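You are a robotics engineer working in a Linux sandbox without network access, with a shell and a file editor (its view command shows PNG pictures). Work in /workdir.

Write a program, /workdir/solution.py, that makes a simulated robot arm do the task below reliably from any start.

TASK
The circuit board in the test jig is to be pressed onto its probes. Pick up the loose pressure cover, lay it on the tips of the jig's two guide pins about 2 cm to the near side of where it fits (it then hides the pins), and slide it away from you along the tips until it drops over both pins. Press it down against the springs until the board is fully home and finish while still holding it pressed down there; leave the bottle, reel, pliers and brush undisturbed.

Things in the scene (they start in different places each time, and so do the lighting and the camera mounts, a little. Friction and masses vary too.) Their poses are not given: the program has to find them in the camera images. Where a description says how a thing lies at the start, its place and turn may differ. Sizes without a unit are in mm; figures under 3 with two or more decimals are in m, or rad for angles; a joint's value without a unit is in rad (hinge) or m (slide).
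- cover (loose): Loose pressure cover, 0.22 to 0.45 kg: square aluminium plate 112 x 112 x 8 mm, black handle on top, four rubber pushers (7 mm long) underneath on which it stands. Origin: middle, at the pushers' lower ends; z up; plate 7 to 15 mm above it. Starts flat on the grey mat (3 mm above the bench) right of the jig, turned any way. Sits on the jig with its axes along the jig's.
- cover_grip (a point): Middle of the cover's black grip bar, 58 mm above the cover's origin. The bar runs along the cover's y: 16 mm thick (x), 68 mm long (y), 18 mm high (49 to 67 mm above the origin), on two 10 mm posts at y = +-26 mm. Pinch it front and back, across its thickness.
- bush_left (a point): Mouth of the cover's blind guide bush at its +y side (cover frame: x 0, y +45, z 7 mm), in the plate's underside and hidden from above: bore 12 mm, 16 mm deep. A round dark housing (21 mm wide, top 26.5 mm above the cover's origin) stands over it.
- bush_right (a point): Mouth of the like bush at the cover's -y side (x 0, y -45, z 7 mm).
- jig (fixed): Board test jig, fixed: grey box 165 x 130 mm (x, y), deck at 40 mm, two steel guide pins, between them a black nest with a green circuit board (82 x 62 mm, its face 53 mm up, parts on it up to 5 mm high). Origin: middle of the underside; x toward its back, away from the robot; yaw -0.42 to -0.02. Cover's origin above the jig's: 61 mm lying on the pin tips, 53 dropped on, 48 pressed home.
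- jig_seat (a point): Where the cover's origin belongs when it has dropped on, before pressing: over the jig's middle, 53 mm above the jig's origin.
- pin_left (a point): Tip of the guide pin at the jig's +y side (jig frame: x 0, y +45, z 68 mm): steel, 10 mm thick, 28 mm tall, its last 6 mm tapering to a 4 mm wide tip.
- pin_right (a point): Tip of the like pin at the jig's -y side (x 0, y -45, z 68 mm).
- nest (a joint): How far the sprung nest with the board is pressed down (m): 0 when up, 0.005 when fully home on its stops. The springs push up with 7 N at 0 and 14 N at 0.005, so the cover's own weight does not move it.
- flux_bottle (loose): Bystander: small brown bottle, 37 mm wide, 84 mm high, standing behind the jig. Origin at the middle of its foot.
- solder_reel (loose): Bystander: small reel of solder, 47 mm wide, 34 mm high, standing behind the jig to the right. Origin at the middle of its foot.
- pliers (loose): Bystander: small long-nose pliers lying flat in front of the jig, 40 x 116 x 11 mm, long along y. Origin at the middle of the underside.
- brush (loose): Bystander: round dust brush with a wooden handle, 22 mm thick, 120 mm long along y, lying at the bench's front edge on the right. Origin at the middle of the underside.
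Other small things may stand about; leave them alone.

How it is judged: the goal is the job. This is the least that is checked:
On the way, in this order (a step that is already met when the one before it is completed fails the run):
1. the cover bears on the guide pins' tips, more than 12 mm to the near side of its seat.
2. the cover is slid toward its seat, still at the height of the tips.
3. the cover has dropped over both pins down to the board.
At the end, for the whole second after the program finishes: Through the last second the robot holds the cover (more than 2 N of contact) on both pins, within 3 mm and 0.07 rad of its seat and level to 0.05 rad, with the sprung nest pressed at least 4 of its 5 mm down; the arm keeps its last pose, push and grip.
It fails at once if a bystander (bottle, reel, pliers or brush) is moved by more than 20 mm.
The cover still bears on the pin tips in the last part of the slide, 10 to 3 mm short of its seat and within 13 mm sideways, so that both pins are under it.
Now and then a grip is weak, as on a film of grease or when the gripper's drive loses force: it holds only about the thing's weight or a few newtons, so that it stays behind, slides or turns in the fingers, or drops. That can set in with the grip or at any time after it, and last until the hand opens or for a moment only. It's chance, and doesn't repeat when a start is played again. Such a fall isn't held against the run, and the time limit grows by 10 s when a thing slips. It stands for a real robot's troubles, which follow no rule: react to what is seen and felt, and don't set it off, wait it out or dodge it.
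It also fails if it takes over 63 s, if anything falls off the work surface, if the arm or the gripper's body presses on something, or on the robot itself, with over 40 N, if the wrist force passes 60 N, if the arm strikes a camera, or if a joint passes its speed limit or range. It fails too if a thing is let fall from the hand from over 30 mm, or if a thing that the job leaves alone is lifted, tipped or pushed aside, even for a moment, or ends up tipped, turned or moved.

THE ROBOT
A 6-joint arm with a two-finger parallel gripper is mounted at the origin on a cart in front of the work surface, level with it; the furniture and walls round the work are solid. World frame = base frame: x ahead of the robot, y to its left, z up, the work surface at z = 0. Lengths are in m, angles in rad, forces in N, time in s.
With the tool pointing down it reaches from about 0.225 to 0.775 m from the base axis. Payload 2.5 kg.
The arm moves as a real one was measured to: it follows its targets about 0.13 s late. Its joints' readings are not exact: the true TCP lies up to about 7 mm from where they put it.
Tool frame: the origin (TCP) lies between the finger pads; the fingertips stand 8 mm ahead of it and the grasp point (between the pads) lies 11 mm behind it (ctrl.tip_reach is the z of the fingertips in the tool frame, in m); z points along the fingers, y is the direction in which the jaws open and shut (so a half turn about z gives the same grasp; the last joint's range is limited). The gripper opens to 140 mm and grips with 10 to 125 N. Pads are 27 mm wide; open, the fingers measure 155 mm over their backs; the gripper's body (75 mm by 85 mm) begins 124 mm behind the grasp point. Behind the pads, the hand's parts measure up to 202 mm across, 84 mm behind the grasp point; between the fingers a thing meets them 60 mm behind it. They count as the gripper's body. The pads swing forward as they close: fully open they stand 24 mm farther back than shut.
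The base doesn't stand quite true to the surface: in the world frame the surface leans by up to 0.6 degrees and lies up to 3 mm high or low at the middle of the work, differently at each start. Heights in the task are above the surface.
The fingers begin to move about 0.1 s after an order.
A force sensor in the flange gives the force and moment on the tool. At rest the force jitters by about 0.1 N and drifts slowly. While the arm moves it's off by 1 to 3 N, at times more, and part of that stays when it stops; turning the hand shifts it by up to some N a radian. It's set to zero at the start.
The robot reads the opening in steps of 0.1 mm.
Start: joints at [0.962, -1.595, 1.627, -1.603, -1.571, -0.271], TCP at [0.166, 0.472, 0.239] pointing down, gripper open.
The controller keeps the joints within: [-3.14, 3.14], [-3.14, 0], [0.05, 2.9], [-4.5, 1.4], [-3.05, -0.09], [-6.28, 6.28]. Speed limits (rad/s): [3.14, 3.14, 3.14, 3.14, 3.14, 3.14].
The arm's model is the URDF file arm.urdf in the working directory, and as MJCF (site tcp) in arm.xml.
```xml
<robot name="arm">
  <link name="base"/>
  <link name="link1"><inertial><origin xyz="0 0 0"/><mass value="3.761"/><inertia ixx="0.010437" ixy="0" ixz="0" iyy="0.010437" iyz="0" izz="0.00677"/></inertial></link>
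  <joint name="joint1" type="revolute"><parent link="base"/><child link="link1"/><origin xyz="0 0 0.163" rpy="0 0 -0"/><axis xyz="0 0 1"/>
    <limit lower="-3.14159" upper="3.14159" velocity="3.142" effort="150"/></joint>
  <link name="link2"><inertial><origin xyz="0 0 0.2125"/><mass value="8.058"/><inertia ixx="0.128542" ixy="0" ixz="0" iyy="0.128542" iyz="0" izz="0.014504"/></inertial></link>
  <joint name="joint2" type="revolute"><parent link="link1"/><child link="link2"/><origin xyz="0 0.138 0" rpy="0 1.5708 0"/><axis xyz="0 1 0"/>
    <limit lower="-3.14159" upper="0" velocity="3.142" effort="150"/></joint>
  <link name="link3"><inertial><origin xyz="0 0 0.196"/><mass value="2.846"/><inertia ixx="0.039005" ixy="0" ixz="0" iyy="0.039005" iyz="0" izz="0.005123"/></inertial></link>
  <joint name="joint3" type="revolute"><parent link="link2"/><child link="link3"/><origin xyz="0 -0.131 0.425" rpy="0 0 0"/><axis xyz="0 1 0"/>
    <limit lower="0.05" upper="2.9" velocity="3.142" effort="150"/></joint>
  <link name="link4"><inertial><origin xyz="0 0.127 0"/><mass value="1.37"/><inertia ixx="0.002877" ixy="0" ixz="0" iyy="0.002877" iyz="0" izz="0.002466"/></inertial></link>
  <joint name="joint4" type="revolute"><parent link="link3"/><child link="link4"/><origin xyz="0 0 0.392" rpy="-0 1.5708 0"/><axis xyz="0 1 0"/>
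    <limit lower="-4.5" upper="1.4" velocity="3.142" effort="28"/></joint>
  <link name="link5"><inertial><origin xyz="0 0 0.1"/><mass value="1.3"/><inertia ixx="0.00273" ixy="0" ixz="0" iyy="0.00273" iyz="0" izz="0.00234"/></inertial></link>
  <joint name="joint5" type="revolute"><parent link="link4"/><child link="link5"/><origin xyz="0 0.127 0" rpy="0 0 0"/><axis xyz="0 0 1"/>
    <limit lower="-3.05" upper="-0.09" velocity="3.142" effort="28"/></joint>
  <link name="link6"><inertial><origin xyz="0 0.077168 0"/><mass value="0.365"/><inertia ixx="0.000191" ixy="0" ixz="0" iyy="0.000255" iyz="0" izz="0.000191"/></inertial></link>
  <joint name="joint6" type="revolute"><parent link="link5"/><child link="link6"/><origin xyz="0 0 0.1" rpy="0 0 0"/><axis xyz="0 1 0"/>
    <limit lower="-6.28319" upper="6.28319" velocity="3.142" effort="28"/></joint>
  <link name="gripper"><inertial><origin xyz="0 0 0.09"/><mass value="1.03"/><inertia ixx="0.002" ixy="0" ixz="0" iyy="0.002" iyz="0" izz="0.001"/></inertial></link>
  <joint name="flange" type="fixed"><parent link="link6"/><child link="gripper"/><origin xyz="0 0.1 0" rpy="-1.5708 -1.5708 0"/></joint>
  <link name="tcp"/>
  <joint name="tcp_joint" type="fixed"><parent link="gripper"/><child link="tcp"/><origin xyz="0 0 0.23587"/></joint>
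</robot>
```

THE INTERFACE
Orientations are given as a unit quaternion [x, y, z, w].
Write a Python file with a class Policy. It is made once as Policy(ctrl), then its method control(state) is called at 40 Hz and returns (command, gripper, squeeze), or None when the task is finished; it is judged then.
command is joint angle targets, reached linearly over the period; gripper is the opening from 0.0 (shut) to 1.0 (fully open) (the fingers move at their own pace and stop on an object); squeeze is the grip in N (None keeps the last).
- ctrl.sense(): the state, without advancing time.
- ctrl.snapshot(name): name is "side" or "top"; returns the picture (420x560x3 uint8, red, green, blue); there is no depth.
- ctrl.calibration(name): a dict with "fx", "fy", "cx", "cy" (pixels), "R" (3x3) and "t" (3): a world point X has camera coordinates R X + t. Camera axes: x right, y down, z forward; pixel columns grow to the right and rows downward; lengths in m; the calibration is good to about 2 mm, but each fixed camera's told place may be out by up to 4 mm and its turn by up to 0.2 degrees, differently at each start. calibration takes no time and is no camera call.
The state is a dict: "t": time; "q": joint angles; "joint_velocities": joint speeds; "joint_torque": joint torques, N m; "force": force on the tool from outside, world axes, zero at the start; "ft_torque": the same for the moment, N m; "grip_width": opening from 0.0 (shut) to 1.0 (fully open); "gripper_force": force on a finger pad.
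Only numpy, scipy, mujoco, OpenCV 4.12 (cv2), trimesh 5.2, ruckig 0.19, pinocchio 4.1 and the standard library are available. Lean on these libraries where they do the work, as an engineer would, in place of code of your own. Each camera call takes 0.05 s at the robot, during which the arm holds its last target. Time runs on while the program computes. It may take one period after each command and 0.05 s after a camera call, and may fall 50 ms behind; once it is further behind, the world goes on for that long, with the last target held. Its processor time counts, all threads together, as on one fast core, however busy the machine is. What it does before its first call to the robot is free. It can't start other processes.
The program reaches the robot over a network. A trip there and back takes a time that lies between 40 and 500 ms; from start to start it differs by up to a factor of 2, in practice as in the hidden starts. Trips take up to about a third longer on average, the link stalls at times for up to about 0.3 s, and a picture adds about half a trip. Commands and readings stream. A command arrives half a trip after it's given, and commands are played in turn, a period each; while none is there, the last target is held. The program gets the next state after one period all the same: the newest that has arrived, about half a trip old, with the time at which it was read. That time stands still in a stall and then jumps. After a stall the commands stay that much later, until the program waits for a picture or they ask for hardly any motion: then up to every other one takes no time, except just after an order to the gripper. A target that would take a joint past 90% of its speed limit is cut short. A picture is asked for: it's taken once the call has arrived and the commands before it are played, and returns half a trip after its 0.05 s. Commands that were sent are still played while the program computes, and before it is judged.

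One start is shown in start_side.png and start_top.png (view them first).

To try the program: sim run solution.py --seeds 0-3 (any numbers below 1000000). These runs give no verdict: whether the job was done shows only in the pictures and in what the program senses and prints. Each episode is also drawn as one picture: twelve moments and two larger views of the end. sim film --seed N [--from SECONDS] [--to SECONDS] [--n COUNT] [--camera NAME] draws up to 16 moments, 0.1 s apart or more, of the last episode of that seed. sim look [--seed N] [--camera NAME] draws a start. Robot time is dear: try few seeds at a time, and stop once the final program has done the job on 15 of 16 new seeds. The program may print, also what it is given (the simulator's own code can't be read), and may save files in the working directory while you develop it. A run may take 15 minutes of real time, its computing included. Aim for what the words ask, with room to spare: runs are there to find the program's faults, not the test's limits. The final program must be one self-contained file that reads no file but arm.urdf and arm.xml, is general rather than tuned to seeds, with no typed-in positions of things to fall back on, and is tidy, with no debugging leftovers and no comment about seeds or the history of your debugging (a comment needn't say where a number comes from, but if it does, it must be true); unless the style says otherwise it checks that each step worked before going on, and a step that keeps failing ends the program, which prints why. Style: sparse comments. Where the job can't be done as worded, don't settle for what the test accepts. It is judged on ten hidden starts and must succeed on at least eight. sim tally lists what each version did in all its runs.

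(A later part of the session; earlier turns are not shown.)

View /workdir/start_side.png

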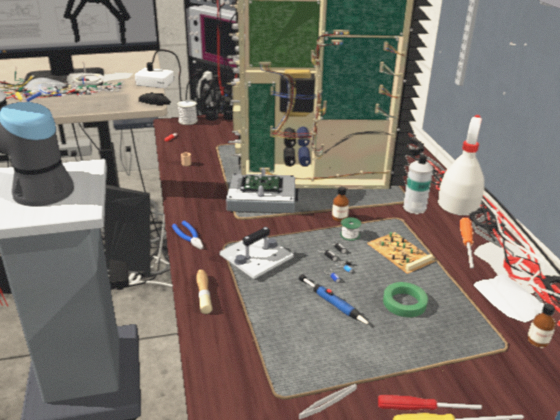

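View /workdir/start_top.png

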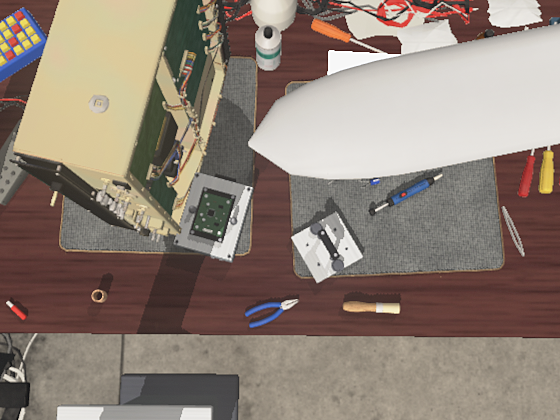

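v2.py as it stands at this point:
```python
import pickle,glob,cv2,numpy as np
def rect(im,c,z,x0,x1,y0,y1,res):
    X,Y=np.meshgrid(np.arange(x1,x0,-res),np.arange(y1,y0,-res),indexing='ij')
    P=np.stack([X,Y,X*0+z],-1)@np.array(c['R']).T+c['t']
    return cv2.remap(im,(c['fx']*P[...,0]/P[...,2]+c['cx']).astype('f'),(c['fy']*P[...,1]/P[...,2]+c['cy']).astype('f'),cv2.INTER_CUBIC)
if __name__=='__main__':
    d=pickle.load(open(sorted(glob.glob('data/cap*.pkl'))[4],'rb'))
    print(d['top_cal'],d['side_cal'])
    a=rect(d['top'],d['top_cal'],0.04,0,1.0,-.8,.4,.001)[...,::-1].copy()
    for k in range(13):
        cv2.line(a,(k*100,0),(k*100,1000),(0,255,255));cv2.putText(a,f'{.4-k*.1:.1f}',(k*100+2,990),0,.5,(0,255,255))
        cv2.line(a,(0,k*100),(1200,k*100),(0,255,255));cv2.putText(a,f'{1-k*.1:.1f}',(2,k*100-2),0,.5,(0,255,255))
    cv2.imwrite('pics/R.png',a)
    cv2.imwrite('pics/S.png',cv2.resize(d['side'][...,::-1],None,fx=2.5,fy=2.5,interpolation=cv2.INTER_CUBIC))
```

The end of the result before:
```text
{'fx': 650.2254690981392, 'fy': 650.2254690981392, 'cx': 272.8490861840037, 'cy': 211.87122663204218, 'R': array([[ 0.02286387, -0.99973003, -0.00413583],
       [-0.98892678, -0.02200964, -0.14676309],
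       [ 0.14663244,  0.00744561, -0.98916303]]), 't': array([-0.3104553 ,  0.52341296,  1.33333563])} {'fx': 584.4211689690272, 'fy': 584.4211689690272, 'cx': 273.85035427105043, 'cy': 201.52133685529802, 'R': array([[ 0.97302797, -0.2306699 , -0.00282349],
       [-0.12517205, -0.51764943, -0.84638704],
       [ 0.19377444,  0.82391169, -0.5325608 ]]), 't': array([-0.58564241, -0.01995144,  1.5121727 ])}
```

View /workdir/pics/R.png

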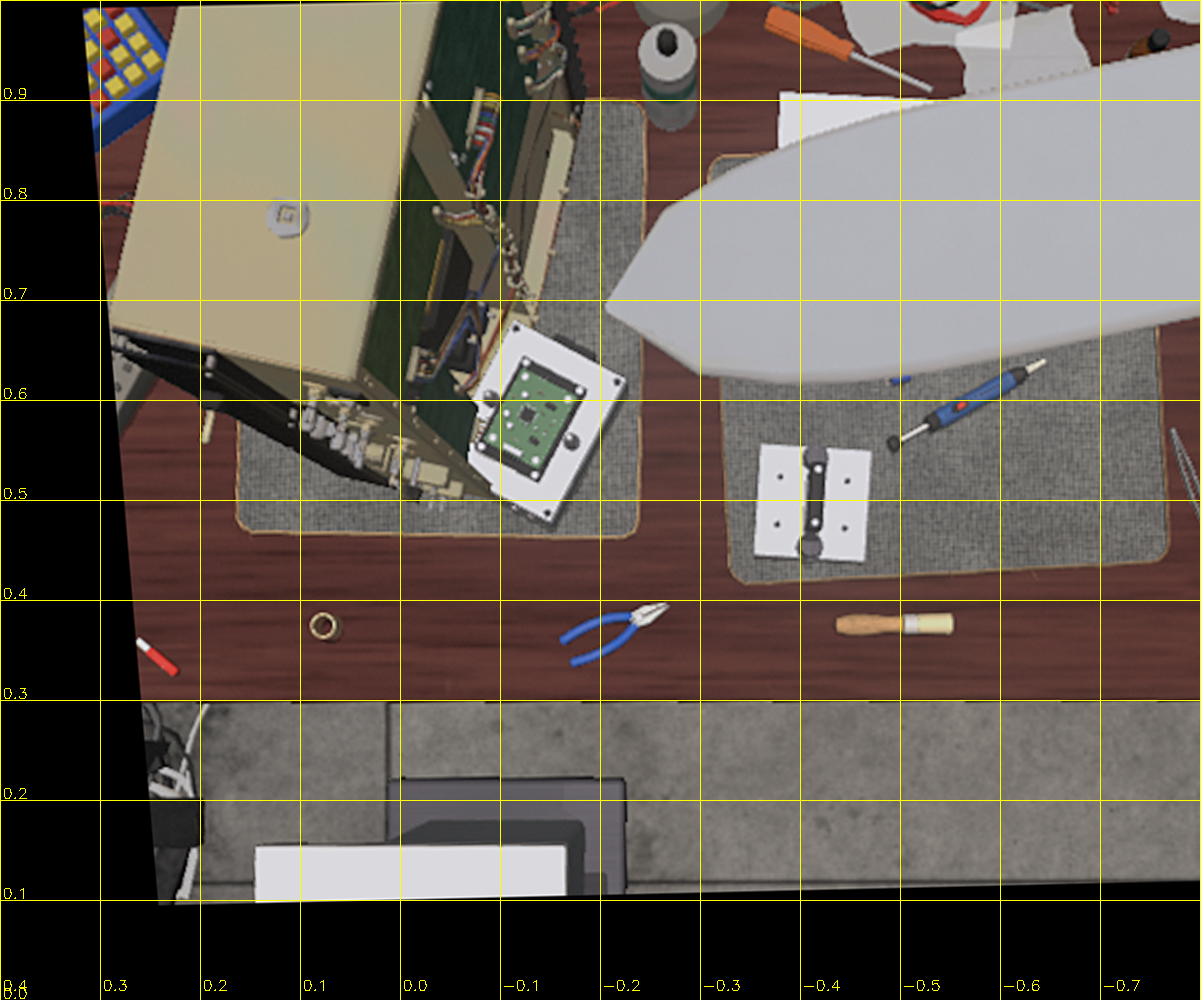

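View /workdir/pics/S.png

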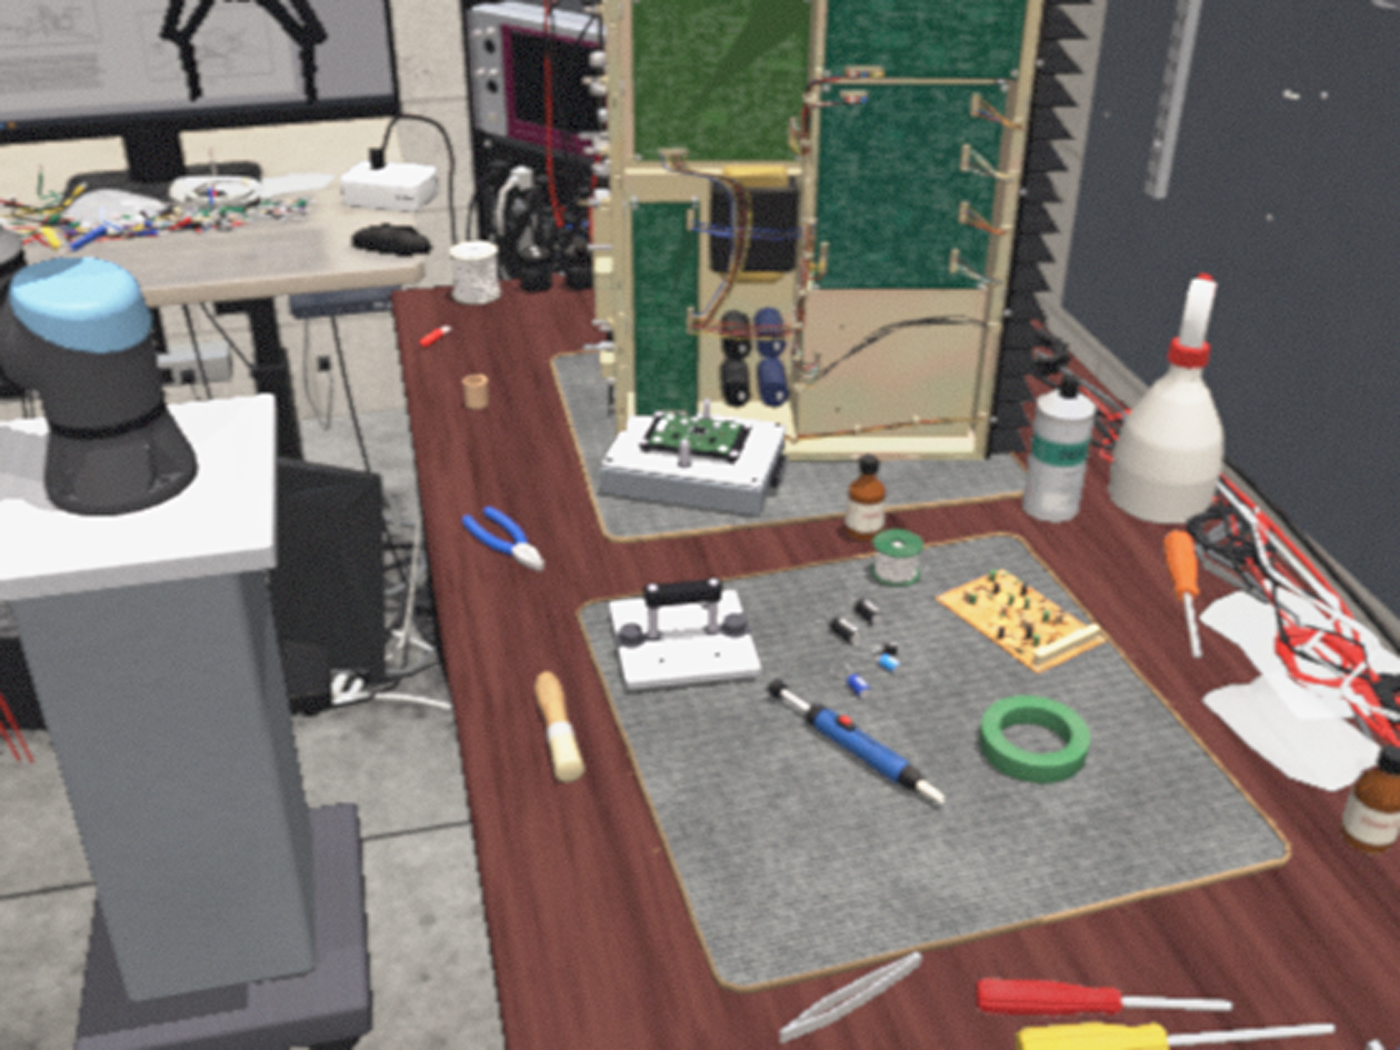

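```bash
cd /workdir; cat > v3.py <<'E'
import pickle,glob,cv2,numpy as np
from v2 import rect
from scipy.optimize import minimize
from scipy.ndimage import map_coordinates as mc
def proj(c,X):
    P=X@np.array(c['R']).T+c['t']; return np.stack([c['fx']*P[...,0]/P[...,2]+c['cx'],c['fy']*P[...,1]/P[...,2]+c['cy']],-1)
def W(p,X):
    c,s=np.cos(p[2]),np.sin(p[2]); return X@np.array([[c,s,0],[-s,c,0],[0,0,1]])+[p[0],p[1],0]
def ring(a,b,z):
    t=np.linspace(-.9,.9,20);o=np.ones(20)
    return np.c_[np.r_[a*t,a*t,a*o,-a*o],np.r_[b*o,-b*o,b*t,b*t],np.ones(80)*z]
def sc(p,g,c,rs,e):
    s=0
    for a,b,z,sg in rs:
        u=proj(c,W(p,ring(a-e,b-e,z)));v=proj(c,W(p,ring(a+e,b+e,z)))
        s+=sg*np.mean(mc(g,u.T[::-1],order=1)-mc(g,v.T[::-1],order=1))
    return -s
def obj(im,c,p,z,h=.1,res=.00025):
    X,Y=np.meshgrid(np.arange(h,-h,-res),np.arange(h,-h,-res),indexing='ij')
    u=proj(c,W(p,np.stack([X,Y,X*0+z],-1))).astype('f'); return cv2.remap(im,u[...,0],u[...,1],cv2.INTER_CUBIC).astype(float)
J=[];J2=[];C=[];C2=[]
for f in sorted(glob.glob('data/cap*.pkl')):
    d=pickle.load(open(f,'rb'));c=d['top_cal'];g=d['top'].min(2).astype(float)
    r=rect(d['top'],c,.053,.35,.7,-.6,0,.001).astype(int)
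    m=((r[...,1]-np.maximum(r[...,0],r[...,2]))>12)&(r[...,1]>80)
    k=np.unravel_index(cv2.blur(m.astype('f'),(61,61)).argmax(),m.shape);p0=np.array([.7-k[0]*.001,-k[1]*.001])
    rs=[(.0825,.065,.04,1)]
    b=min((minimize(sc,[*p0,y],(g,c,rs,.006),method='Nelder-Mead',options=dict(initial_simplex=np.r_[p0,y]+np.r_[[[0,0,0]],np.diag([.004,.004,.05])])) for y in(-.6,-.4,-.2)),key=lambda r:r.fun)
    pj=minimize(sc,b.x,(g,c,rs,.002),method='Powell' if 0 else 'Nelder-Mead',options=dict(xatol=1e-5,initial_simplex=b.x+np.r_[[[0,0,0]],np.diag([.002,.002,.02])])).x
    r=rect(d['top'],c,.018,.35,.61,-.6,-.28,.001).min(2)
    k=np.unravel_index(cv2.blur((r>170).astype('f'),(121,121)).argmax(),r.shape);p0=np.array([.61-k[0]*.001,-.28-k[1]*.001])
    rs=[(.056,.056,.018,1),(.008,.034,.068,-1)]
    b=min((minimize(sc,[*p0,y],(g,c,rs,.006),method='Nelder-Mead',options=dict(initial_simplex=np.r_[p0,y]+np.r_[[[0,0,0]],np.diag([.006,.006,.1])])) for y in np.arange(-1.5,1.6,.3)),key=lambda r:r.fun)
    pc=minimize(sc,b.x,(g,c,rs[:1],.002),method='Nelder-Mead',options=dict(xatol=1e-5,initial_simplex=b.x+np.r_[[[0,0,0]],np.diag([.002,.002,.02])])).x
    print(f,pj.round(4),pc.round(4))
    J.append(obj(d['top'],c,pj,.04));J2.append(obj(d['top'],c,pj,.053));C.append(obj(d['top'],c,pc,.018));C2.append(obj(d['top'],c,pc,.07))
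o=[]
for L in(J,J2,C,C2):
    a=np.mean(L,0)[...,::-1].clip(0,255).astype('u1').copy()
    for k in range(0,800,40):
        for j in range(0,800,40): cv2.circle(a,(k,j),1,(0,0,255) if k!=400 and j!=400 else (255,0,0),-1)
    o.append(a)
cv2.imwrite('pics/R.png',np.vstack([np.hstack(o[:2]),np.hstack(o[2:])]))
E
python v3.py
```

View /workdir/pics/R.png

```text
data/cap0_86440114.pkl [ 0.5625 -0.1588 -0.2849] [ 0.4824 -0.483  -0.0734]
data/cap1_87424217.pkl [ 0.4947 -0.1438 -0.602 ] [ 0.5191 -0.3953 -1.1057]
data/cap2_86054288.pkl [ 0.5008 -0.244  -0.6352] [ 0.4843 -0.4127  0.14  ]
data/cap3_84340545.pkl [ 0.4699 -0.184  -0.4116] [ 0.5121 -0.3861 -1.2413]
data/cap4_79429181.pkl [ 0.5791 -0.1297 -0.4789] [ 0.5008 -0.4066  1.5126]
data/cap5_83675662.pkl [ 0.4425 -0.1188 -0.532 ] [ 0.4739 -0.4339  1.2107]
data/cap6_88139647.pkl [ 0.5576 -0.2    -0.5591] [ 0.4708 -0.4221 -1.0179]
data/cap7_77083046.pkl [ 0.4323 -0.1281 -0.5513] [ 0.4631 -0.4323 -1.5   ]
```

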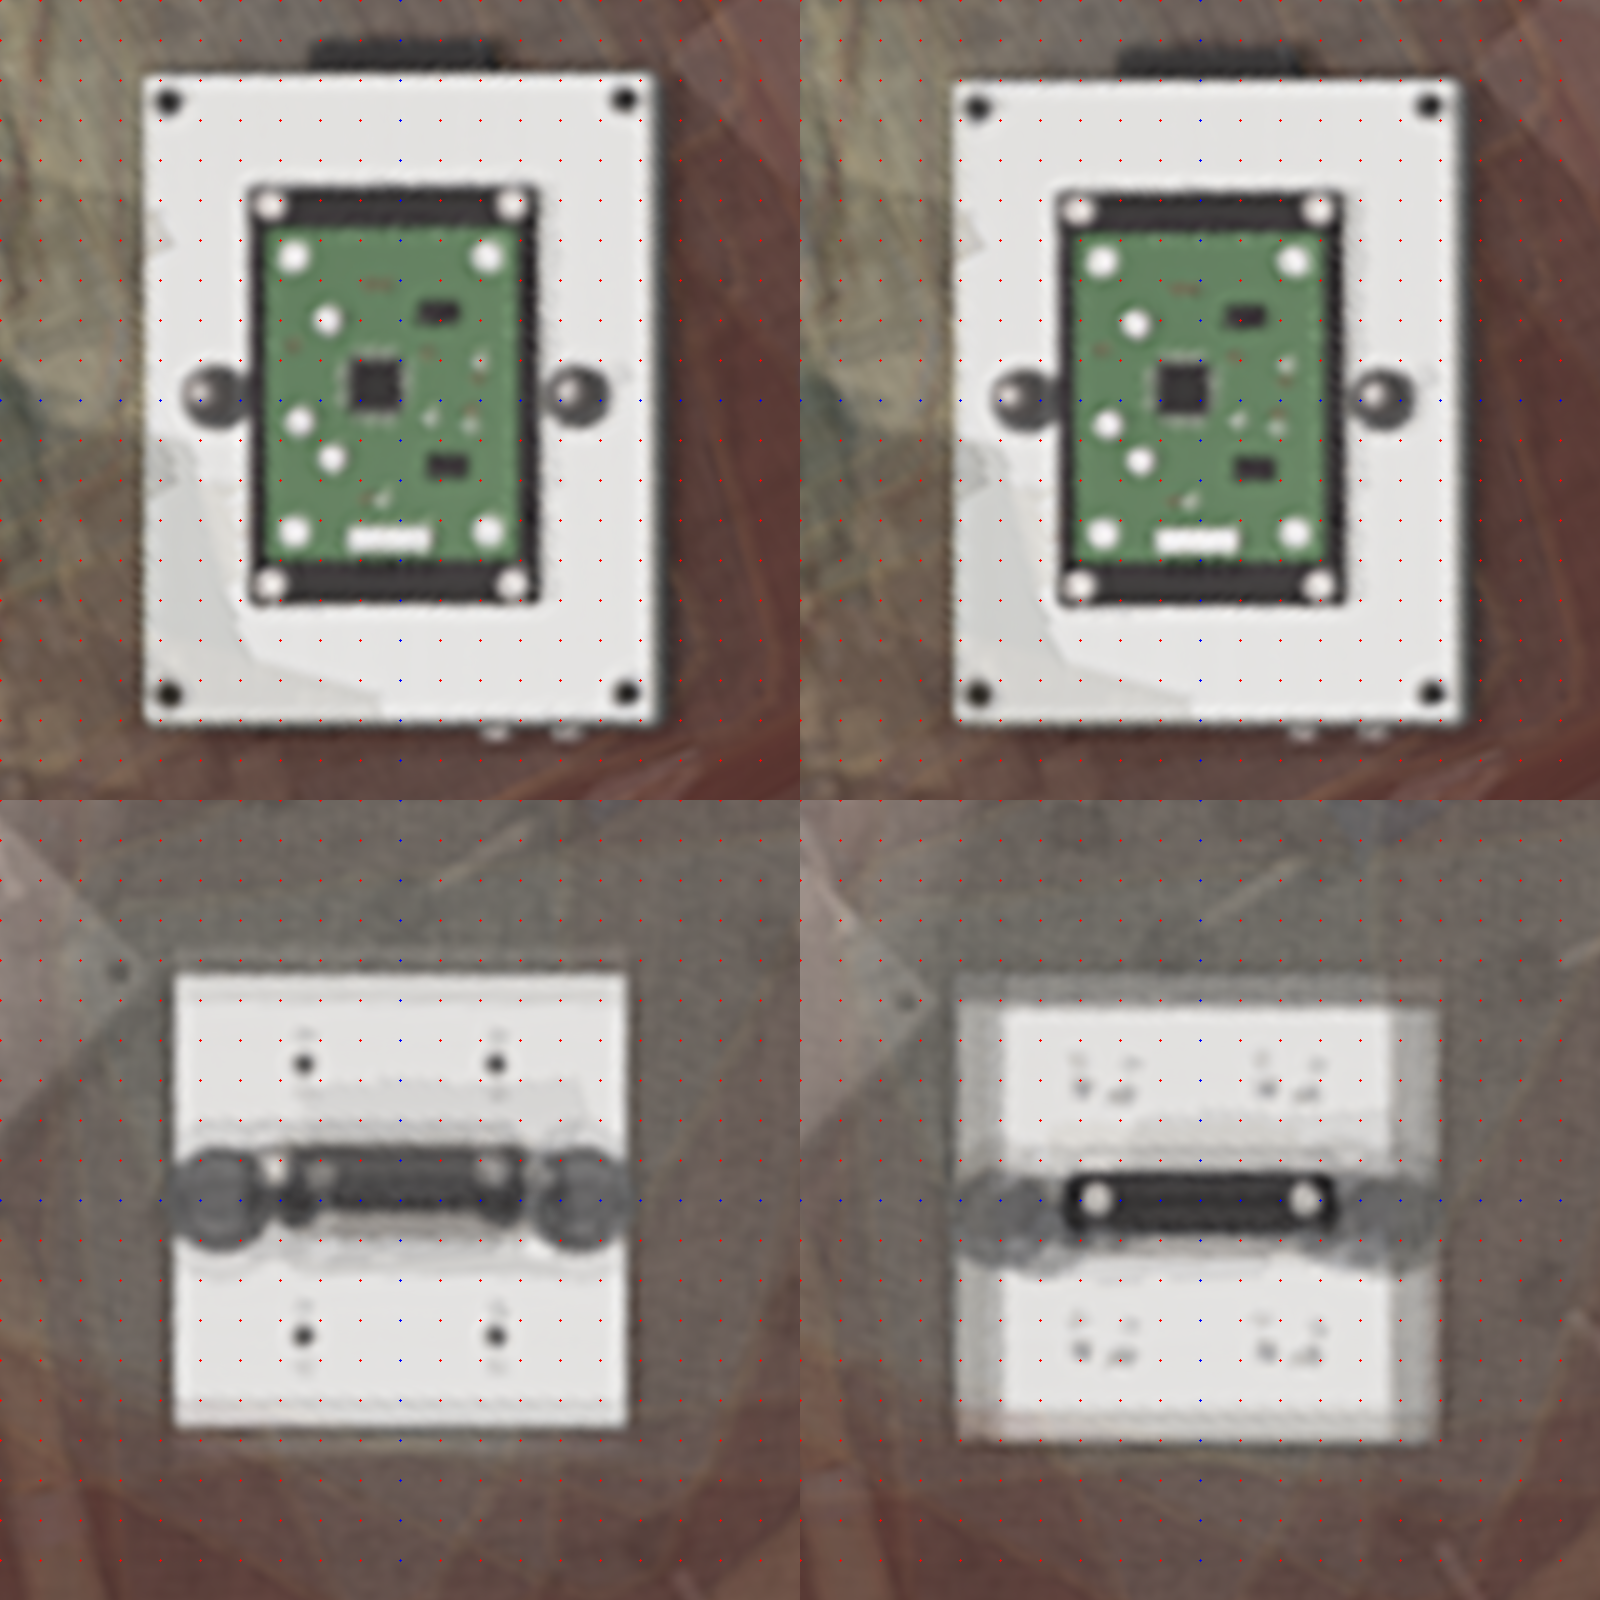

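```bash
cd /workdir; cat > vis.py <<'E'
import cv2
import mujoco
import numpy as np
from ruckig import InputParameter, Ruckig, Trajectory
from scipy.spatial.transform import Rotation

cv2.setNumThreads(1)
MM = 1e-3
UP = np.array([0.0, 0.0, 1.0])


def pose(p=(0, 0, 0), yaw=0.0):
    T = np.eye(4)
    T[:3, :3] = Rotation.from_rotvec(UP * yaw).as_matrix()
    T[:3, 3] = p
    return T


def nudged(T, shift=(0, 0, 0), turn=(0, 0, 0)):
    """T shifted, and turned about its own origin, in world axes."""
    T = T.copy()
    T[:3, :3] = Rotation.from_rotvec(turn).as_matrix() @ T[:3, :3]
    T[:3, 3] += shift
    return T


def apply(T, X):
    return X @ T[:3, :3].T + T[:3, 3]


def yaw_of(T):
    return np.arctan2(T[1, 0], T[0, 0])


def rectangle(hx, hy, z, sign, step=5.0):
    """Outline samples (point, tangent, direction to the bright side); sign 1 is bright inside."""
    rows = []
    for s in (-1, 1):
        rows += [[x, s * hy, z, 1, 0, 0, 0, -s * sign, 0] for x in np.linspace(3 - hx, hx - 3, int(2 * hx / step))]
        rows += [[s * hx, y, z, 0, 1, 0, -s * sign, 0, 0] for y in np.linspace(3 - hy, hy - 3, int(2 * hy / step))]
    return rows


def circle(x, y, z, r, sign, n=8):
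    angles = np.arange(n) * 2 * np.pi / n
    return [[x + r * c, y + r * s, z, -s, c, 0, -sign * c, -sign * s, 0] for c, s in zip(np.cos(angles), np.sin(angles))]


def four_spots(x, y, z, r, sign):
    return [row for a in (-x, x) for b in (-y, y) for row in circle(a, b, z, r, sign)]


def hidden_by_box(X, eye, T, low, high):
    inverse = np.linalg.inv(T)
    X = apply(inverse, X)
    ray = apply(inverse, eye) - X + 1e-12
    a, b = (low - X) / ray, (high - X) / ray
    enter, leave = np.minimum(a, b).max(1), np.maximum(a, b).min(1)
    return (leave > enter) & (enter > 1e-3)


class Shape:
    """An object's visible edges, and the boxes with which it hides them (given in mm)."""

    def __init__(self, edges, boxes):
        edges = np.array(edges, float)
        self.points, self.tangents, self.bright = edges[:, :3] * MM, edges[:, 3:6], edges[:, 6:]
        self.boxes = np.array(boxes, float) * MM


JIG = Shape(
    rectangle(81, 63.5, 40, 1) + rectangle(41, 31, 53, 1) + four_spots(74.3, 57, 41, 3.2, -1)
    + four_spots(34, 24, 53, 4, 1) + four_spots(47, 30, 53, 3.5, 1),
    [[(-6, 39, 40), (6, 51, 68)], [(-6, -51, 40), (6, -39, 68)], [(-52, -36, 40), (52, 36, 51)]])
COVER = Shape(
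    rectangle(56, 56, 15, 1) + rectangle(8, 34, 67, -1) + four_spots(34, 24, 15, 2.6, -1)
    + circle(0, 45, 25, 11, -1, 16) + circle(0, -45, 25, 11, -1, 16)
    + circle(0, 26, 68, 4, 1) + circle(0, -26, 68, 4, 1),
    [[(-9, -35, 48), (9, 35, 66)], [(-5, 21, 15), (5, 31, 49)], [(-5, -31, 15), (5, -21, 49)],
     [(-10, 35, 15), (10, 55, 24)], [(-10, -55, 15), (10, -35, 24)]])


class Camera:
    def __init__(self, calibration):
        self.R, self.t = np.array(calibration["R"]), np.array(calibration["t"])
        self.focal = np.array([calibration["fx"], calibration["fy"]])
        self.centre = np.array([calibration["cx"], calibration["cy"]])
        self.eye = -self.R.T @ self.t
        self.image = self.grey = None

    def load(self, image):
        self.image = image
        self.grey = image[..., 1:].mean(2, dtype=np.float32)

    def project(self, X):
        P = X @ self.R.T + self.t
        return P[..., :2] / P[..., 2:] * self.focal + self.centre

    def sample(self, uv, image=None):
        uv = uv.astype(np.float32)
        return cv2.remap(self.grey if image is None else image, uv[..., 0], uv[..., 1], cv2.INTER_CUBIC)

    def edges(self, shape, T, blockers):
        """World points of the edges in view and their image normals, toward the bright side."""
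        X = apply(T, shape.points)
        seen = np.ones(len(X), bool)
        for box in [(T, *box) for box in shape.boxes] + blockers:
            seen &= ~hidden_by_box(X, self.eye, *box)
        uv = self.project(X)
        along = self.project(X + MM * shape.tangents @ T[:3, :3].T) - uv
        across = self.project(X + MM * shape.bright @ T[:3, :3].T) - uv
        normal = along[:, ::-1] * [1, -1] / np.linalg.norm(along, axis=1, keepdims=True)
        normal *= np.sign((normal * across).sum(1, keepdims=True))
        return X[seen], normal[seen]

    def search(self, uv, normal, reach):
        """Distance in pixels to the best edge along each normal, and how clear that edge is."""
        s = np.arange(-reach - 0.5, reach + 0.6, 0.25)
        profile = self.sample(uv[:, None] + s[:, None] * normal[:, None])
        slope, s = profile[:, 4:] - profile[:, :-4], s[2:-2]
        peaks = np.where((slope[:, 1:-1] >= slope[:, :-2]) & (slope[:, 1:-1] >= slope[:, 2:]), slope[:, 1:-1], 0)
        merit = np.sqrt(peaks.clip(0)) * np.exp(-(s[1:-1] / reach) ** 2)
        rows, k = np.arange(len(uv)), merit.argmax(1)
        a, b, c = (slope[rows, k + i] for i in range(3))
        fine = (0.5 * (c - a) / np.maximum(2 * b - a - c, 1e-3)).clip(-0.5, 0.5)
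        return s[k + 1] + 0.25 * fine, ((peaks[rows, k] - 4) / 20).clip(0, 1)


def fit(shape, guess, cameras, spread, blockers=(), realign=False, reaches=(4, 4, 3, 3, 2, 2, 1.5, 1.5)):
    """Refine a pose on the image edges; returns it with the share of edges that agree.

    spread is the guess's uncertainty (shift, turn). realign also corrects the cameras' aim."""
    T, n = guess, 6 + 2 * len(cameras)
    stiffness = np.r_[spread, [1.5 if realign else 1e-6] * (n - 6)] ** -2.0
    total, share = np.zeros(n), 0.0
    for reach in reaches:
        rows, misses, clarity = [], [], []
        for i, camera in enumerate(cameras):
            X, normal = camera.edges(shape, T, list(blockers))
            if not len(X):
                continue
            uv = camera.project(X)
            miss, clear = camera.search(uv + total[6 + 2 * i:8 + 2 * i], normal, reach)
            pull = np.stack([((camera.project(X + MM * e) - uv) * normal).sum(1) / MM for e in np.eye(3)], 1)
            J = np.zeros((len(X), n))
            J[:, :3], J[:, 3:6], J[:, 6 + 2 * i:8 + 2 * i] = pull, np.cross(X - T[:3, 3], pull), normal
            rows.append(J)
            misses.append(miss)
            clarity.append(clear)
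        if not rows:
            return guess, 0.0
        J, miss, clear = np.vstack(rows), np.concatenate(misses), np.concatenate(clarity)
        step = np.zeros(n)
        for _ in range(3):
            weight = 2 * clear / (1 + ((miss - J @ step) / (0.35 * reach)) ** 2) ** 2
            step = np.linalg.solve(J.T * weight @ J + np.diag(stiffness), J.T * weight @ miss - stiffness * total)
        total += step
        T = nudged(T, step[:3], step[3:6])
        share = np.mean(clear * (abs(miss - J @ step) < 0.7))
    if realign:
        for camera, shift in zip(cameras, total[6:].reshape(-1, 2)):
            camera.centre = camera.centre + shift
    return T, share


def plan_view(camera, z):
    """The arm's reach over the bench as a 2 mm map at height z, with each cell's world point."""
    grid = np.stack(np.meshgrid(np.arange(0.28, 0.78, 2 * MM), np.arange(-0.7, 0.15, 2 * MM), [z], indexing="ij"), -1)
    grid = grid[:, :, 0]
    return camera.sample(camera.project(grid), camera.image).astype(np.float32), grid


def peaks_of(score, grid, count):
    score, found = score.copy(), []
    for _ in range(count):
        i, j = np.unravel_index(score.argmax(), score.shape)
        found.append(grid[i, j])
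        cv2.circle(score, (int(j), int(i)), 15, float(score.min()), -1)
    return found


def best_starts(shape, camera, places, yaws, count):
    """The poses near the given places whose edges best match the picture."""
    steps = np.arange(-12, 13, 3) * MM
    offsets = np.array([(x, y, 0) for x in steps for y in steps])
    soft = cv2.GaussianBlur(camera.grey, (0, 0), 0.8)
    ranked = []
    for place in places:
        shifts = camera.project(place + offsets) - camera.project(place)
        for yaw in yaws:
            X, normal = camera.edges(shape, pose(place, yaw), [])
            uv = camera.project(X) + shifts[:, None]
            score = np.tanh((camera.sample(uv + normal, soft) - camera.sample(uv - normal, soft)) / 30).mean(1)
            ranked.append((score.max(), pose(place + offsets[score.argmax()], yaw)))
    return [T for _, T in sorted(ranked, key=lambda item: -item[0])[:count]]


def find_jig(top, side):
    view, grid = plan_view(top, 53 * MM)
    green = (view[..., 1] > 1.1 * np.maximum(view[..., 0], view[..., 2]) + 2).astype(np.float32)
    score = cv2.blur(green, (31, 31)) - cv2.blur(green, (61, 61))
    places = [p * [1, 1, 0] for p in peaks_of(score, grid, 4)]
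    spread = [0.02, 0.02, 0.002, 0.003, 0.003, 0.2]
    fits = [fit(JIG, T, [top], spread) for T in best_starts(JIG, top, places, np.arange(-1.0, 0.55, 0.08), 3)]
    T, share = max(fits, key=lambda item: item[1])
    return fit(JIG, T, [top, side], spread, realign=True, reaches=(5, 5, 4, 3, 2, 2, 1.5, 1.5))[0], share


def find_cover(top, side, blockers=()):
    view, grid = plan_view(top, 18 * MM)
    pale = view.min(2)
    pale = np.minimum(pale, np.percentile(pale, 97))
    score = 2 * cv2.blur(pale, (51, 51)) - cv2.blur(pale, (91, 91))
    places = [p * [1, 1, 0] + [0, 0, 3 * MM] for p in peaks_of(score, grid, 5)]
    spread = [0.02, 0.02, 0.004, 0.005, 0.005, 0.2]
    starts = best_starts(COVER, top, places, np.arange(0, np.pi, 0.1), 4)
    return max((fit(COVER, T, [top, side], spread, blockers) for T in starts), key=lambda item: item[1])
E
cat > t1.py <<'E'
from vis import *
import pickle,glob,time
def draw(cam,items,ctr,h=55,k=5,blockers=[]):
    u=cam.project(ctr).astype(int)-h
    im=cv2.resize(cv2.getRectSubPix(cam.image,(2*h+1,2*h+1),tuple(map(float,u+h))),None,fx=k,fy=k,interpolation=cv2.INTER_CUBIC)[...,::-1].copy()
    for sh,T in items:
        X,n=cam.edges(sh,T,blockers)
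        for p in (cam.project(X)-u+.5)*k-.5: cv2.circle(im,tuple(np.round(p).astype(int)),1,(0,0,255),-1)
    return im
if __name__=='__main__':
  o=[]
  for f in sorted(glob.glob('data/cap*.pkl')):
    d=pickle.load(open(f,'rb'));top,side=Camera(d['top_cal']),Camera(d['side_cal']);top.load(d['top']);side.load(d['side'])
    t=time.process_time();J,s=find_jig(top,side);t1=time.process_time();C,s2=find_cover(top,side)
    print(J[:3,3].round(4),round(yaw_of(J),3),round(s,2),round(fit(JIG,J,[side],[1e-5]*6,reaches=[1.5])[1],2),(top.centre-[272.85,211.87]).round(1),(side.centre-[273.85,201.52]).round(1),C[:3,3].round(4),round(yaw_of(C),3),round(s2,2),round(t1-t,2),round(time.process_time()-t1,2))
    o.append(np.hstack([draw(c,[(sh,T)],T[:3,3]+[0,0,.03],48,4) for sh,T in((JIG,J),(COVER,C)) for c in(top,side)]))
  cv2.imwrite('pics/R.png',np.vstack(o[:5]))
E
python t1.py
```

View /workdir/pics/R.png

```text
[ 0.5668 -0.1617 -0.003 ] -0.262 0.94 0.74 [-1.1  1.2] [1.4 0.6] [ 0.4852 -0.4857  0.0006] 3.062 0.82 0.48 0.74
[ 0.493  -0.1465  0.0009] -0.604 0.97 0.71 [-1.1 -0.8] [-1.3 -1.2] [ 0.7166 -0.2911 -0.0051] 1.013 0.18 0.48 0.79
[ 0.4986 -0.2473  0.002 ] -0.637 0.98 0.8 [-1.7 -1.3] [-1.2 -0.9] [ 0.4811 -0.4163  0.0051] 0.137 0.75 0.5 0.8
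[ 0.4717 -0.1854 -0.002 ] -0.404 0.97 0.81 [-1.1  0.4] [0.5 0.4] [ 0.515  -0.3951  0.0013] 1.9 0.74 0.49 0.81
[ 5.804e-01 -1.323e-01 -2.000e-04] -0.491 0.85 0.69 [-0.4  0.4] [ 0.2 -1.8] [ 0.5012 -0.4145  0.0039] 1.508 0.7 0.49 0.81
[ 0.4434 -0.1195 -0.002 ] -0.529 0.97 0.68 [-0.8 -0.1] [-0.9 -1.9] [ 0.4744 -0.4359 -0.0026] 1.21 0.74 0.49 0.82
[ 0.5593 -0.2022 -0.    ] -0.554 0.98 0.79 [-1.4  0.5] [ 0.4 -1.1] [ 0.472  -0.4247  0.0032] 2.122 0.7 0.49 0.83
[ 0.431  -0.1304  0.    ] -0.548 0.98 0.74 [-1.3 -1. ] [-1.4 -1.1] [ 0.4612 -0.4351  0.0007] 1.641 0.69 0.48 0.81
```

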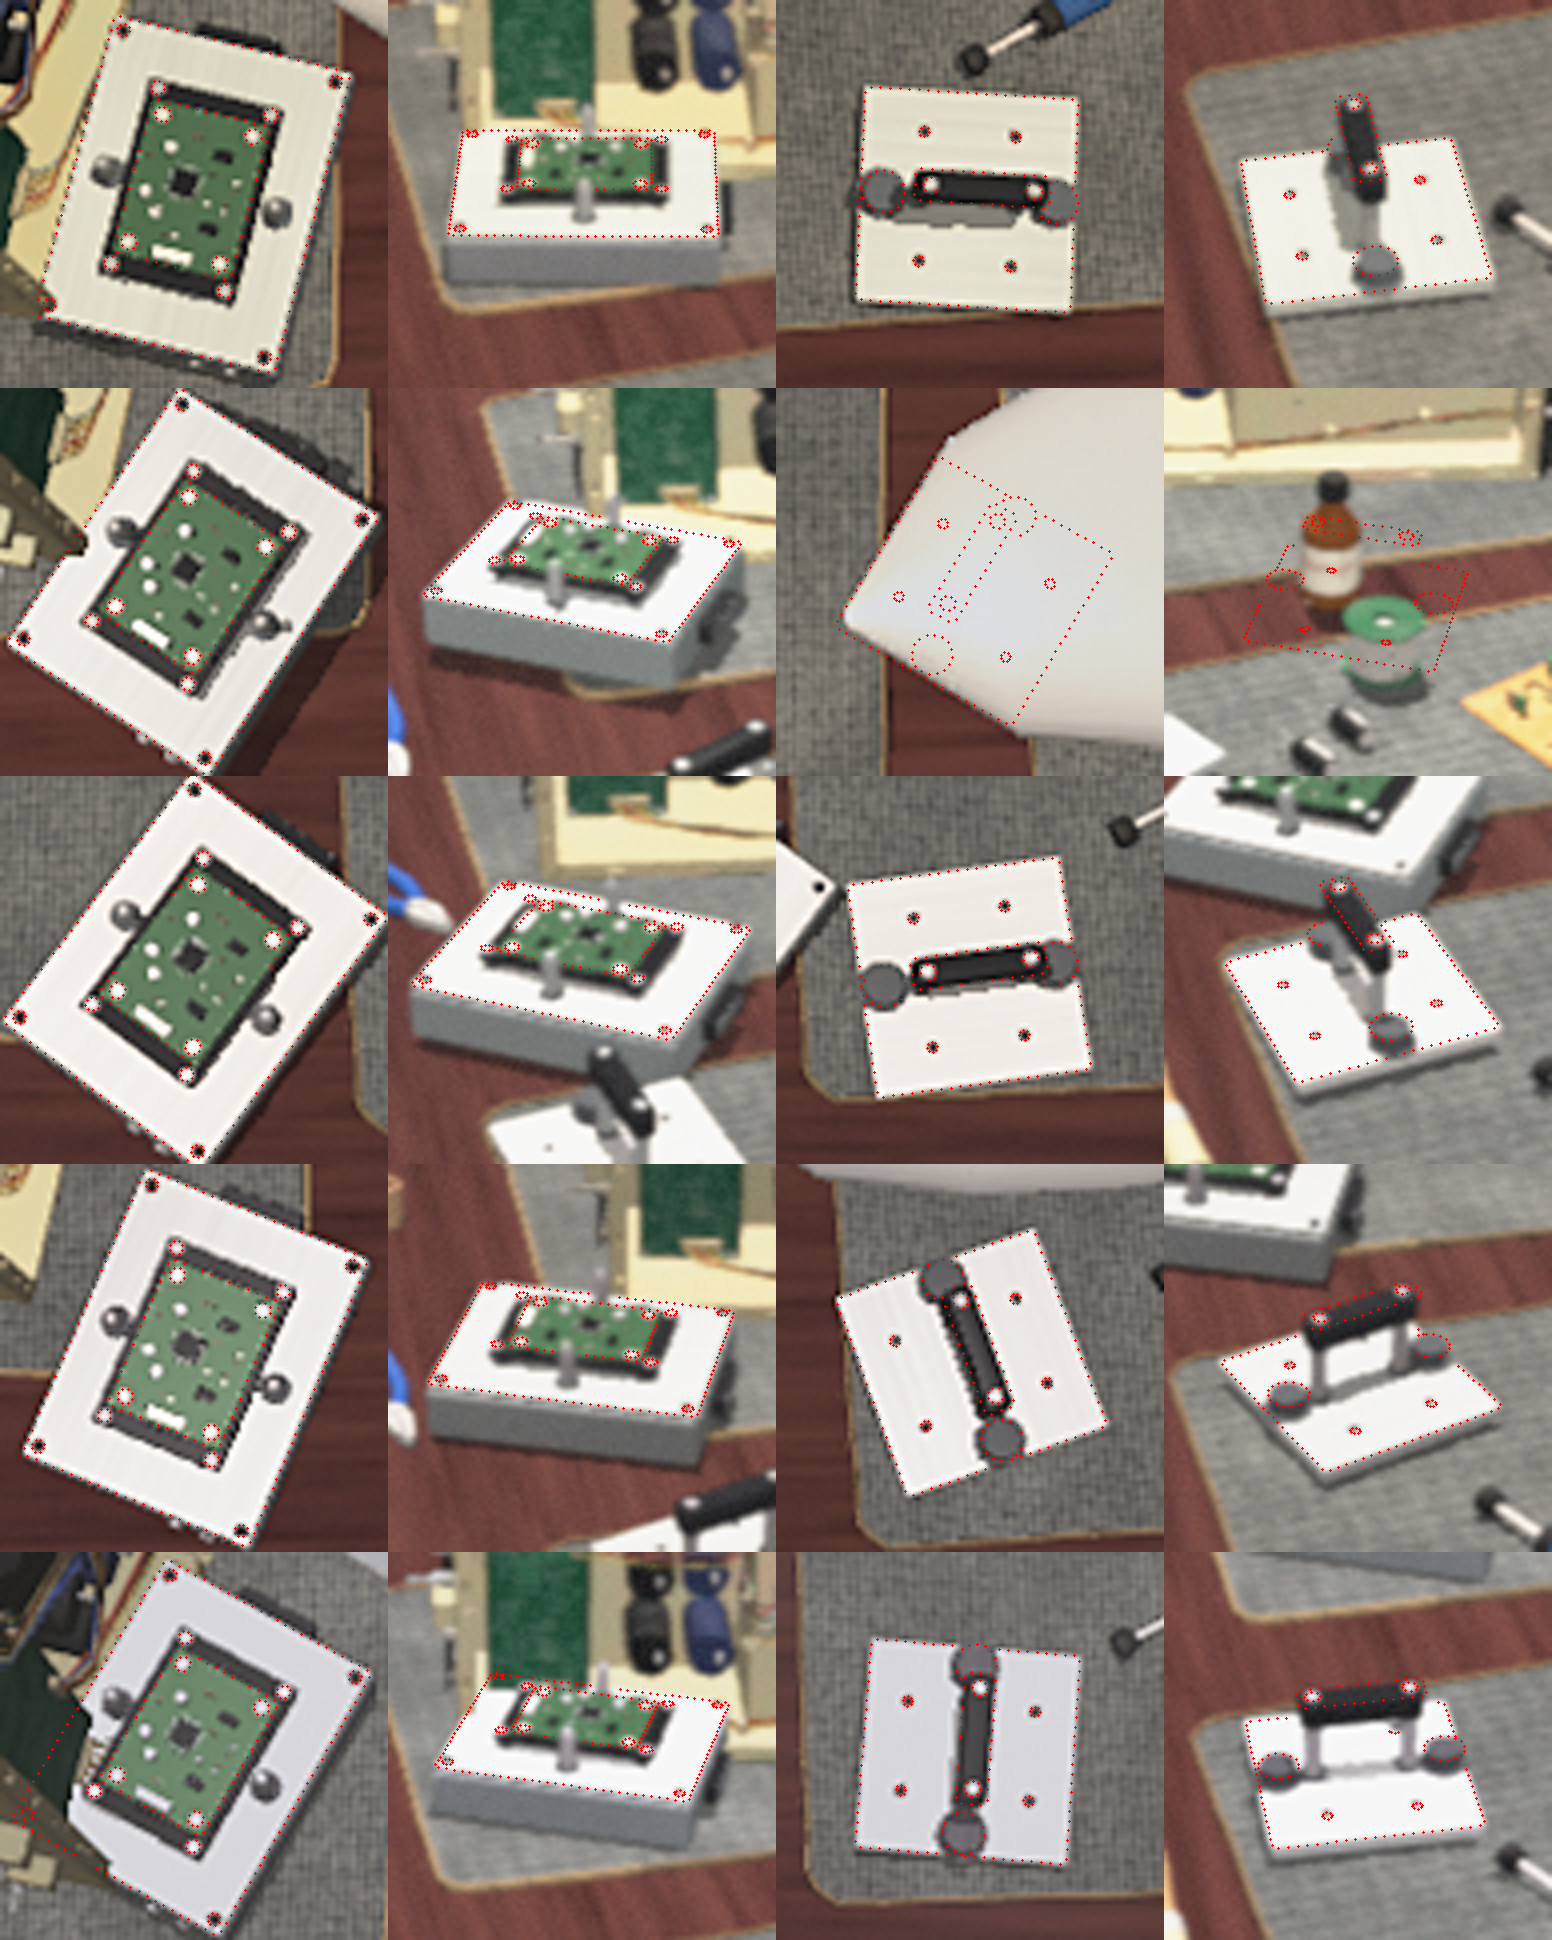

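```bash
cd /workdir; python - <<'E'
s=open('vis.py').read()
s=s.replace("""    pale = np.minimum(pale, np.percentile(pale, 97))
    score = 2 * cv2.blur(pale, (51, 51)) - cv2.blur(pale, (91, 91))
""","""    filled = cv2.morphologyEx(pale, cv2.MORPH_CLOSE, np.ones((17, 17)))
    score = cv2.blur(filled - pale, (45, 45)) * cv2.erode(filled, np.ones((27, 27)))
""").replace("peaks_of(score, grid, 5)","peaks_of(score, grid, 3)").replace("peaks_of(score, grid, 4)","peaks_of(score, grid, 3)").replace("np.arange(-12, 13, 3)","np.arange(-15, 16, 3)")
s=s.replace("np.arange(0, np.pi, 0.1), 4","np.arange(0, np.pi, 0.1), 3")
s=s.replace("""    def sample(self, uv, image=None):
        uv = uv.astype(np.float32)
        return cv2.remap(self.grey if image is None else image, uv[..., 0], uv[..., 1], cv2.INTER_CUBIC)""","""    def sample(self, uv, image=None):
        source, method = (self.grey, cv2.INTER_CUBIC) if image is None else (image, cv2.INTER_LINEAR)
        return cv2.remap(source, uv.astype(np.float32), None, method)""")
open('vis.py','w').write(s)
E
python t1.py
cat > arm_part.py <<'E'


DT = 0.025


class Arm:
    def __init__(self):
        self.model = mujoco.MjModel.from_xml_path("arm.xml")
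        self.data = mujoco.MjData(self.model)

    def fk(self, q):
        self.data.qpos[:] = q
        mujoco.mj_kinematics(self.model, self.data)
        T = np.eye(4)
        T[:3, :3], T[:3, 3] = self.data.site_xmat[0].reshape(3, 3), self.data.site_xpos[0]
        return T

    def ik(self, goal, q):
        J = np.zeros((6, 6))
        for _ in range(40):
            error = np.concatenate(gap(self.fk(q), goal))
            if abs(error).max() < 1e-6:
                break
            mujoco.mj_comPos(self.model, self.data)
            mujoco.mj_jacSite(self.model, self.data, J[:3], J[3:], 0)
            step = np.linalg.solve(J.T @ J + 1e-5 * np.eye(6), J.T @ error)
            q = q + step / max(1.0, abs(step).max() / 0.3)
        return q


def gap(A, B):
    """The shift and turn that take pose A to pose B."""
    return B[:3, 3] - A[:3, 3], Rotation.from_matrix(B[:3, :3] @ A[:3, :3].T).as_rotvec()


def ramp(speed, acceleration):
    """Jerk-limited progress from 0 to 1, one value a period."""
    request, plan = InputParameter(1), Trajectory(1)
    request.current_position, request.target_position = [0.0], [1.0]
    request.max_velocity, request.max_acceleration, request.max_jerk = [speed], [acceleration], [6 * acceleration]
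    Ruckig(1).calculate(request, plan)
    return [plan.at_time(min(t, plan.duration))[0][0] for t in np.arange(DT, plan.duration + DT, DT)]
E
cat > exp1.py <<'E'

import pickle
GRASP = np.array([[0,1,0,0],[1,0,0,0],[0,0,-1,0.044],[0,0,0,1.]])
class Policy:
    def __init__(s, ctrl):
        s.ctrl=ctrl; s.arm=Arm(); s.st=ctrl.sense(); s.q=s.st['q'].copy(); s.open=1.; s.sq=20.; s.log=[]; s.pics=[]; s.tag=''
        s.top,s.side=Camera(ctrl.calibration('top')),Camera(ctrl.calibration('side'))
        s.g=s.run()
    def control(s,st):
        s.st=st
        try: next(s.g)
        except StopIteration:
            k=s.ctrl.calibration('top')['t']
            pickle.dump(dict(log=s.log,pics=s.pics,J=s.J,C=s.C,top=s.top.__dict__,side=s.side.__dict__),open(f'data/e1_{abs(k[0]):.4f}.pkl','wb')); return None
        s.log.append((s.tag,s.q.copy(),dict(st)))
        return s.q,s.open,s.sq
    def look(s):
        s.top.load(s.ctrl.snapshot('top'));s.side.load(s.ctrl.snapshot('side'));s.pics.append((s.q.copy(),s.top.image,s.side.image))
    def wait(s,t):
        for _ in range(int(t/DT)): yield
    def move(s,T,v=.25,a=.8):
        A=s.arm.fk(s.q);d,r=gap(A,T);L=max(np.linalg.norm(d),np.linalg.norm(r)*.2,1e-4)
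        for u in ramp(v/L,a/L):
            s.q=s.arm.ik(nudged(A,d*u,r*u),s.q);yield
    def run(s):
        s.look();s.J,a=find_jig(s.top,s.side);C,b=find_cover(s.top,s.side);J=s.J
        if np.cos(yaw_of(C)-yaw_of(J))<0: C=C@pose(yaw=np.pi)
        s.C=C=pose(C[:3,3],yaw_of(C));J=pose(J[:3,3],yaw_of(J))
        print(J[:3,3],yaw_of(J),a,C[:3,3],yaw_of(C),b)
        s.open=.45;s.tag='go'
        q0=s.q.copy()
        T=pose([.33,-.2,.16],yaw_of(C))@GRASP
        qs=q0.copy();qs[0]=-1;q1=s.arm.ik(T,qs);print(q1)
        G=GRASP
        if abs(q1[5]-q0[5])>np.pi/2:
            G=GRASP@pose(yaw=np.pi);q1=s.arm.ik(pose([.33,-.2,.16],yaw_of(C))@G,qs)
        print(q1)
        L=abs(q1-q0).max()
        for u in ramp(1.5/L,3/L): s.q=q0+(q1-q0)*u;yield
        yield from s.move(nudged(C@G,UP*.07));yield from s.wait(.4);s.look()
        s.tag='down';yield from s.move(C@G,.1);yield from s.wait(.5);s.look()
        s.tag='close';s.open=0;yield from s.wait(1.5);s.tag='sq';s.sq=60;yield from s.wait(.7);s.look()
        s.tag='lift';yield from s.move(nudged(C@G,UP*.08),.1);yield from s.wait(.7);s.look()
        s.tag='carry'
        for x,y in((-.02,-.13),(-.02,0)):
            yield from s.move(J@pose([x,y,.08])@G,.15);yield from s.wait(.7);s.look()
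        s.tag='touch';f0=s.st['force'].copy()
        T=J@pose([-.02,0,.072])@G;yield from s.move(T)
        for i in range(400):
            T=nudged(T,-UP*.002*DT);s.q=s.arm.ik(T,s.q);yield
            if np.linalg.norm(s.st['force']-f0)>6:break
        s.tag='hold';yield from s.wait(1);s.look()
        s.tag='slide'
        for i in range(240):
            T=nudged(T,J[:3,0]*.004*DT);s.q=s.arm.ik(T,s.q);yield
            if np.linalg.norm(s.st['force']-f0)>40:break
        yield from s.wait(.5);s.look()
E
cat vis.py arm_part.py exp1.py > e1.py; sim run e1.py --seeds 0,6 || sim run e1.py --seeds 6
```

```text
[ 0.5668 -0.1617 -0.003 ] -0.262 0.94 0.74 [-1.1  1.2] [1.4 0.6] [ 0.4852 -0.4857  0.0006] 3.062 0.82 0.42 0.54
[ 0.493  -0.1465  0.001 ] -0.603 0.97 0.7 [-1.1 -0.8] [-1.3 -1.2] [ 0.5176 -0.3976  0.0017] 2.038 0.64 0.45 0.58
[ 0.4986 -0.2473  0.002 ] -0.637 0.98 0.8 [-1.7 -1.3] [-1.2 -0.9] [ 0.4955 -0.2101  0.0006] 2.499 0.28 0.44 0.57
[ 0.4717 -0.1854 -0.002 ] -0.404 0.97 0.81 [-1.1  0.4] [0.5 0.4] [ 0.515  -0.3951  0.0013] 1.899 0.75 0.42 0.55
[ 5.804e-01 -1.323e-01 -2.000e-04] -0.491 0.85 0.69 [-0.4  0.4] [ 0.2 -1.8] [ 0.5695 -0.1306 -0.0007] 2.645 0.25 0.37 0.45
[ 0.4434 -0.1195 -0.002 ] -0.529 0.97 0.68 [-0.8 -0.1] [-0.9 -1.9] [ 0.4744 -0.4359 -0.0026] 1.211 0.73 0.39 0.52
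[ 0.5593 -0.2022 -0.    ] -0.554 0.98 0.79 [-1.4  0.5] [ 0.4 -1.1] [ 0.472  -0.4247  0.0032] 2.122 0.69 0.4 0.53
[ 0.431  -0.1304  0.    ] -0.548 0.98 0.74 [-1.3 -1. ] [-1.4 -1.1] [ 0.4607 -0.4288 -0.0043] 1.642 0.37 0.4 0.52
seed 0: stopped at 5.94 s: the force at the wrist passed 60 N (5.94 s, 0.14 s of it while the program computed)
  peaks (forces smoothed over 0.04 s; joint_speed as a share of its limit): {'wrist_N': 61.86, 'joint_speed': 0.48}
  printed:
    [ 0.49861685 -0.24725051  0.00199023] -0.6369927213647187 0.98052543 [ 0.49545922 -0.21008138  0.00058712] -0.6429895764952938 0.27570337
    [-0.89951365 -1.87952527  1.95110403 -1.64237888 -1.57079726 -1.82731673]
    [-0.89951365 -1.87952527  1.95110403 -1.64237888 -1.57079726 -1.82731673]
seed 6: stopped at 6.52 s: the force at the wrist passed 60 N (6.52 s, 0.18 s of it while the program computed)
  peaks (forces smoothed over 0.04 s; joint_speed as a share of its limit): {'wrist_N': 63.14, 'joint_speed': 0.48}
  printed:
    [ 5.80409996e-01 -1.32334256e-01 -2.35571328e-04] -0.49078785739997755 0.8458044 [ 0.56946888 -0.13057192 -0.00068486] -0.496247531949435 0.25057605
    [-0.89951356 -1.87952567  1.95110442 -1.64237905 -1.57079775 -1.97405869]
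    [-0.89951431 -1.87952829  1.95110797 -1.64238676 -1.57079486  1.16753321]
seed 0 drawn, picture: /workdir/pics/film_10_0.png
seed 6 drawn, picture: /workdir/pics/film_10_6.png
2 run
```

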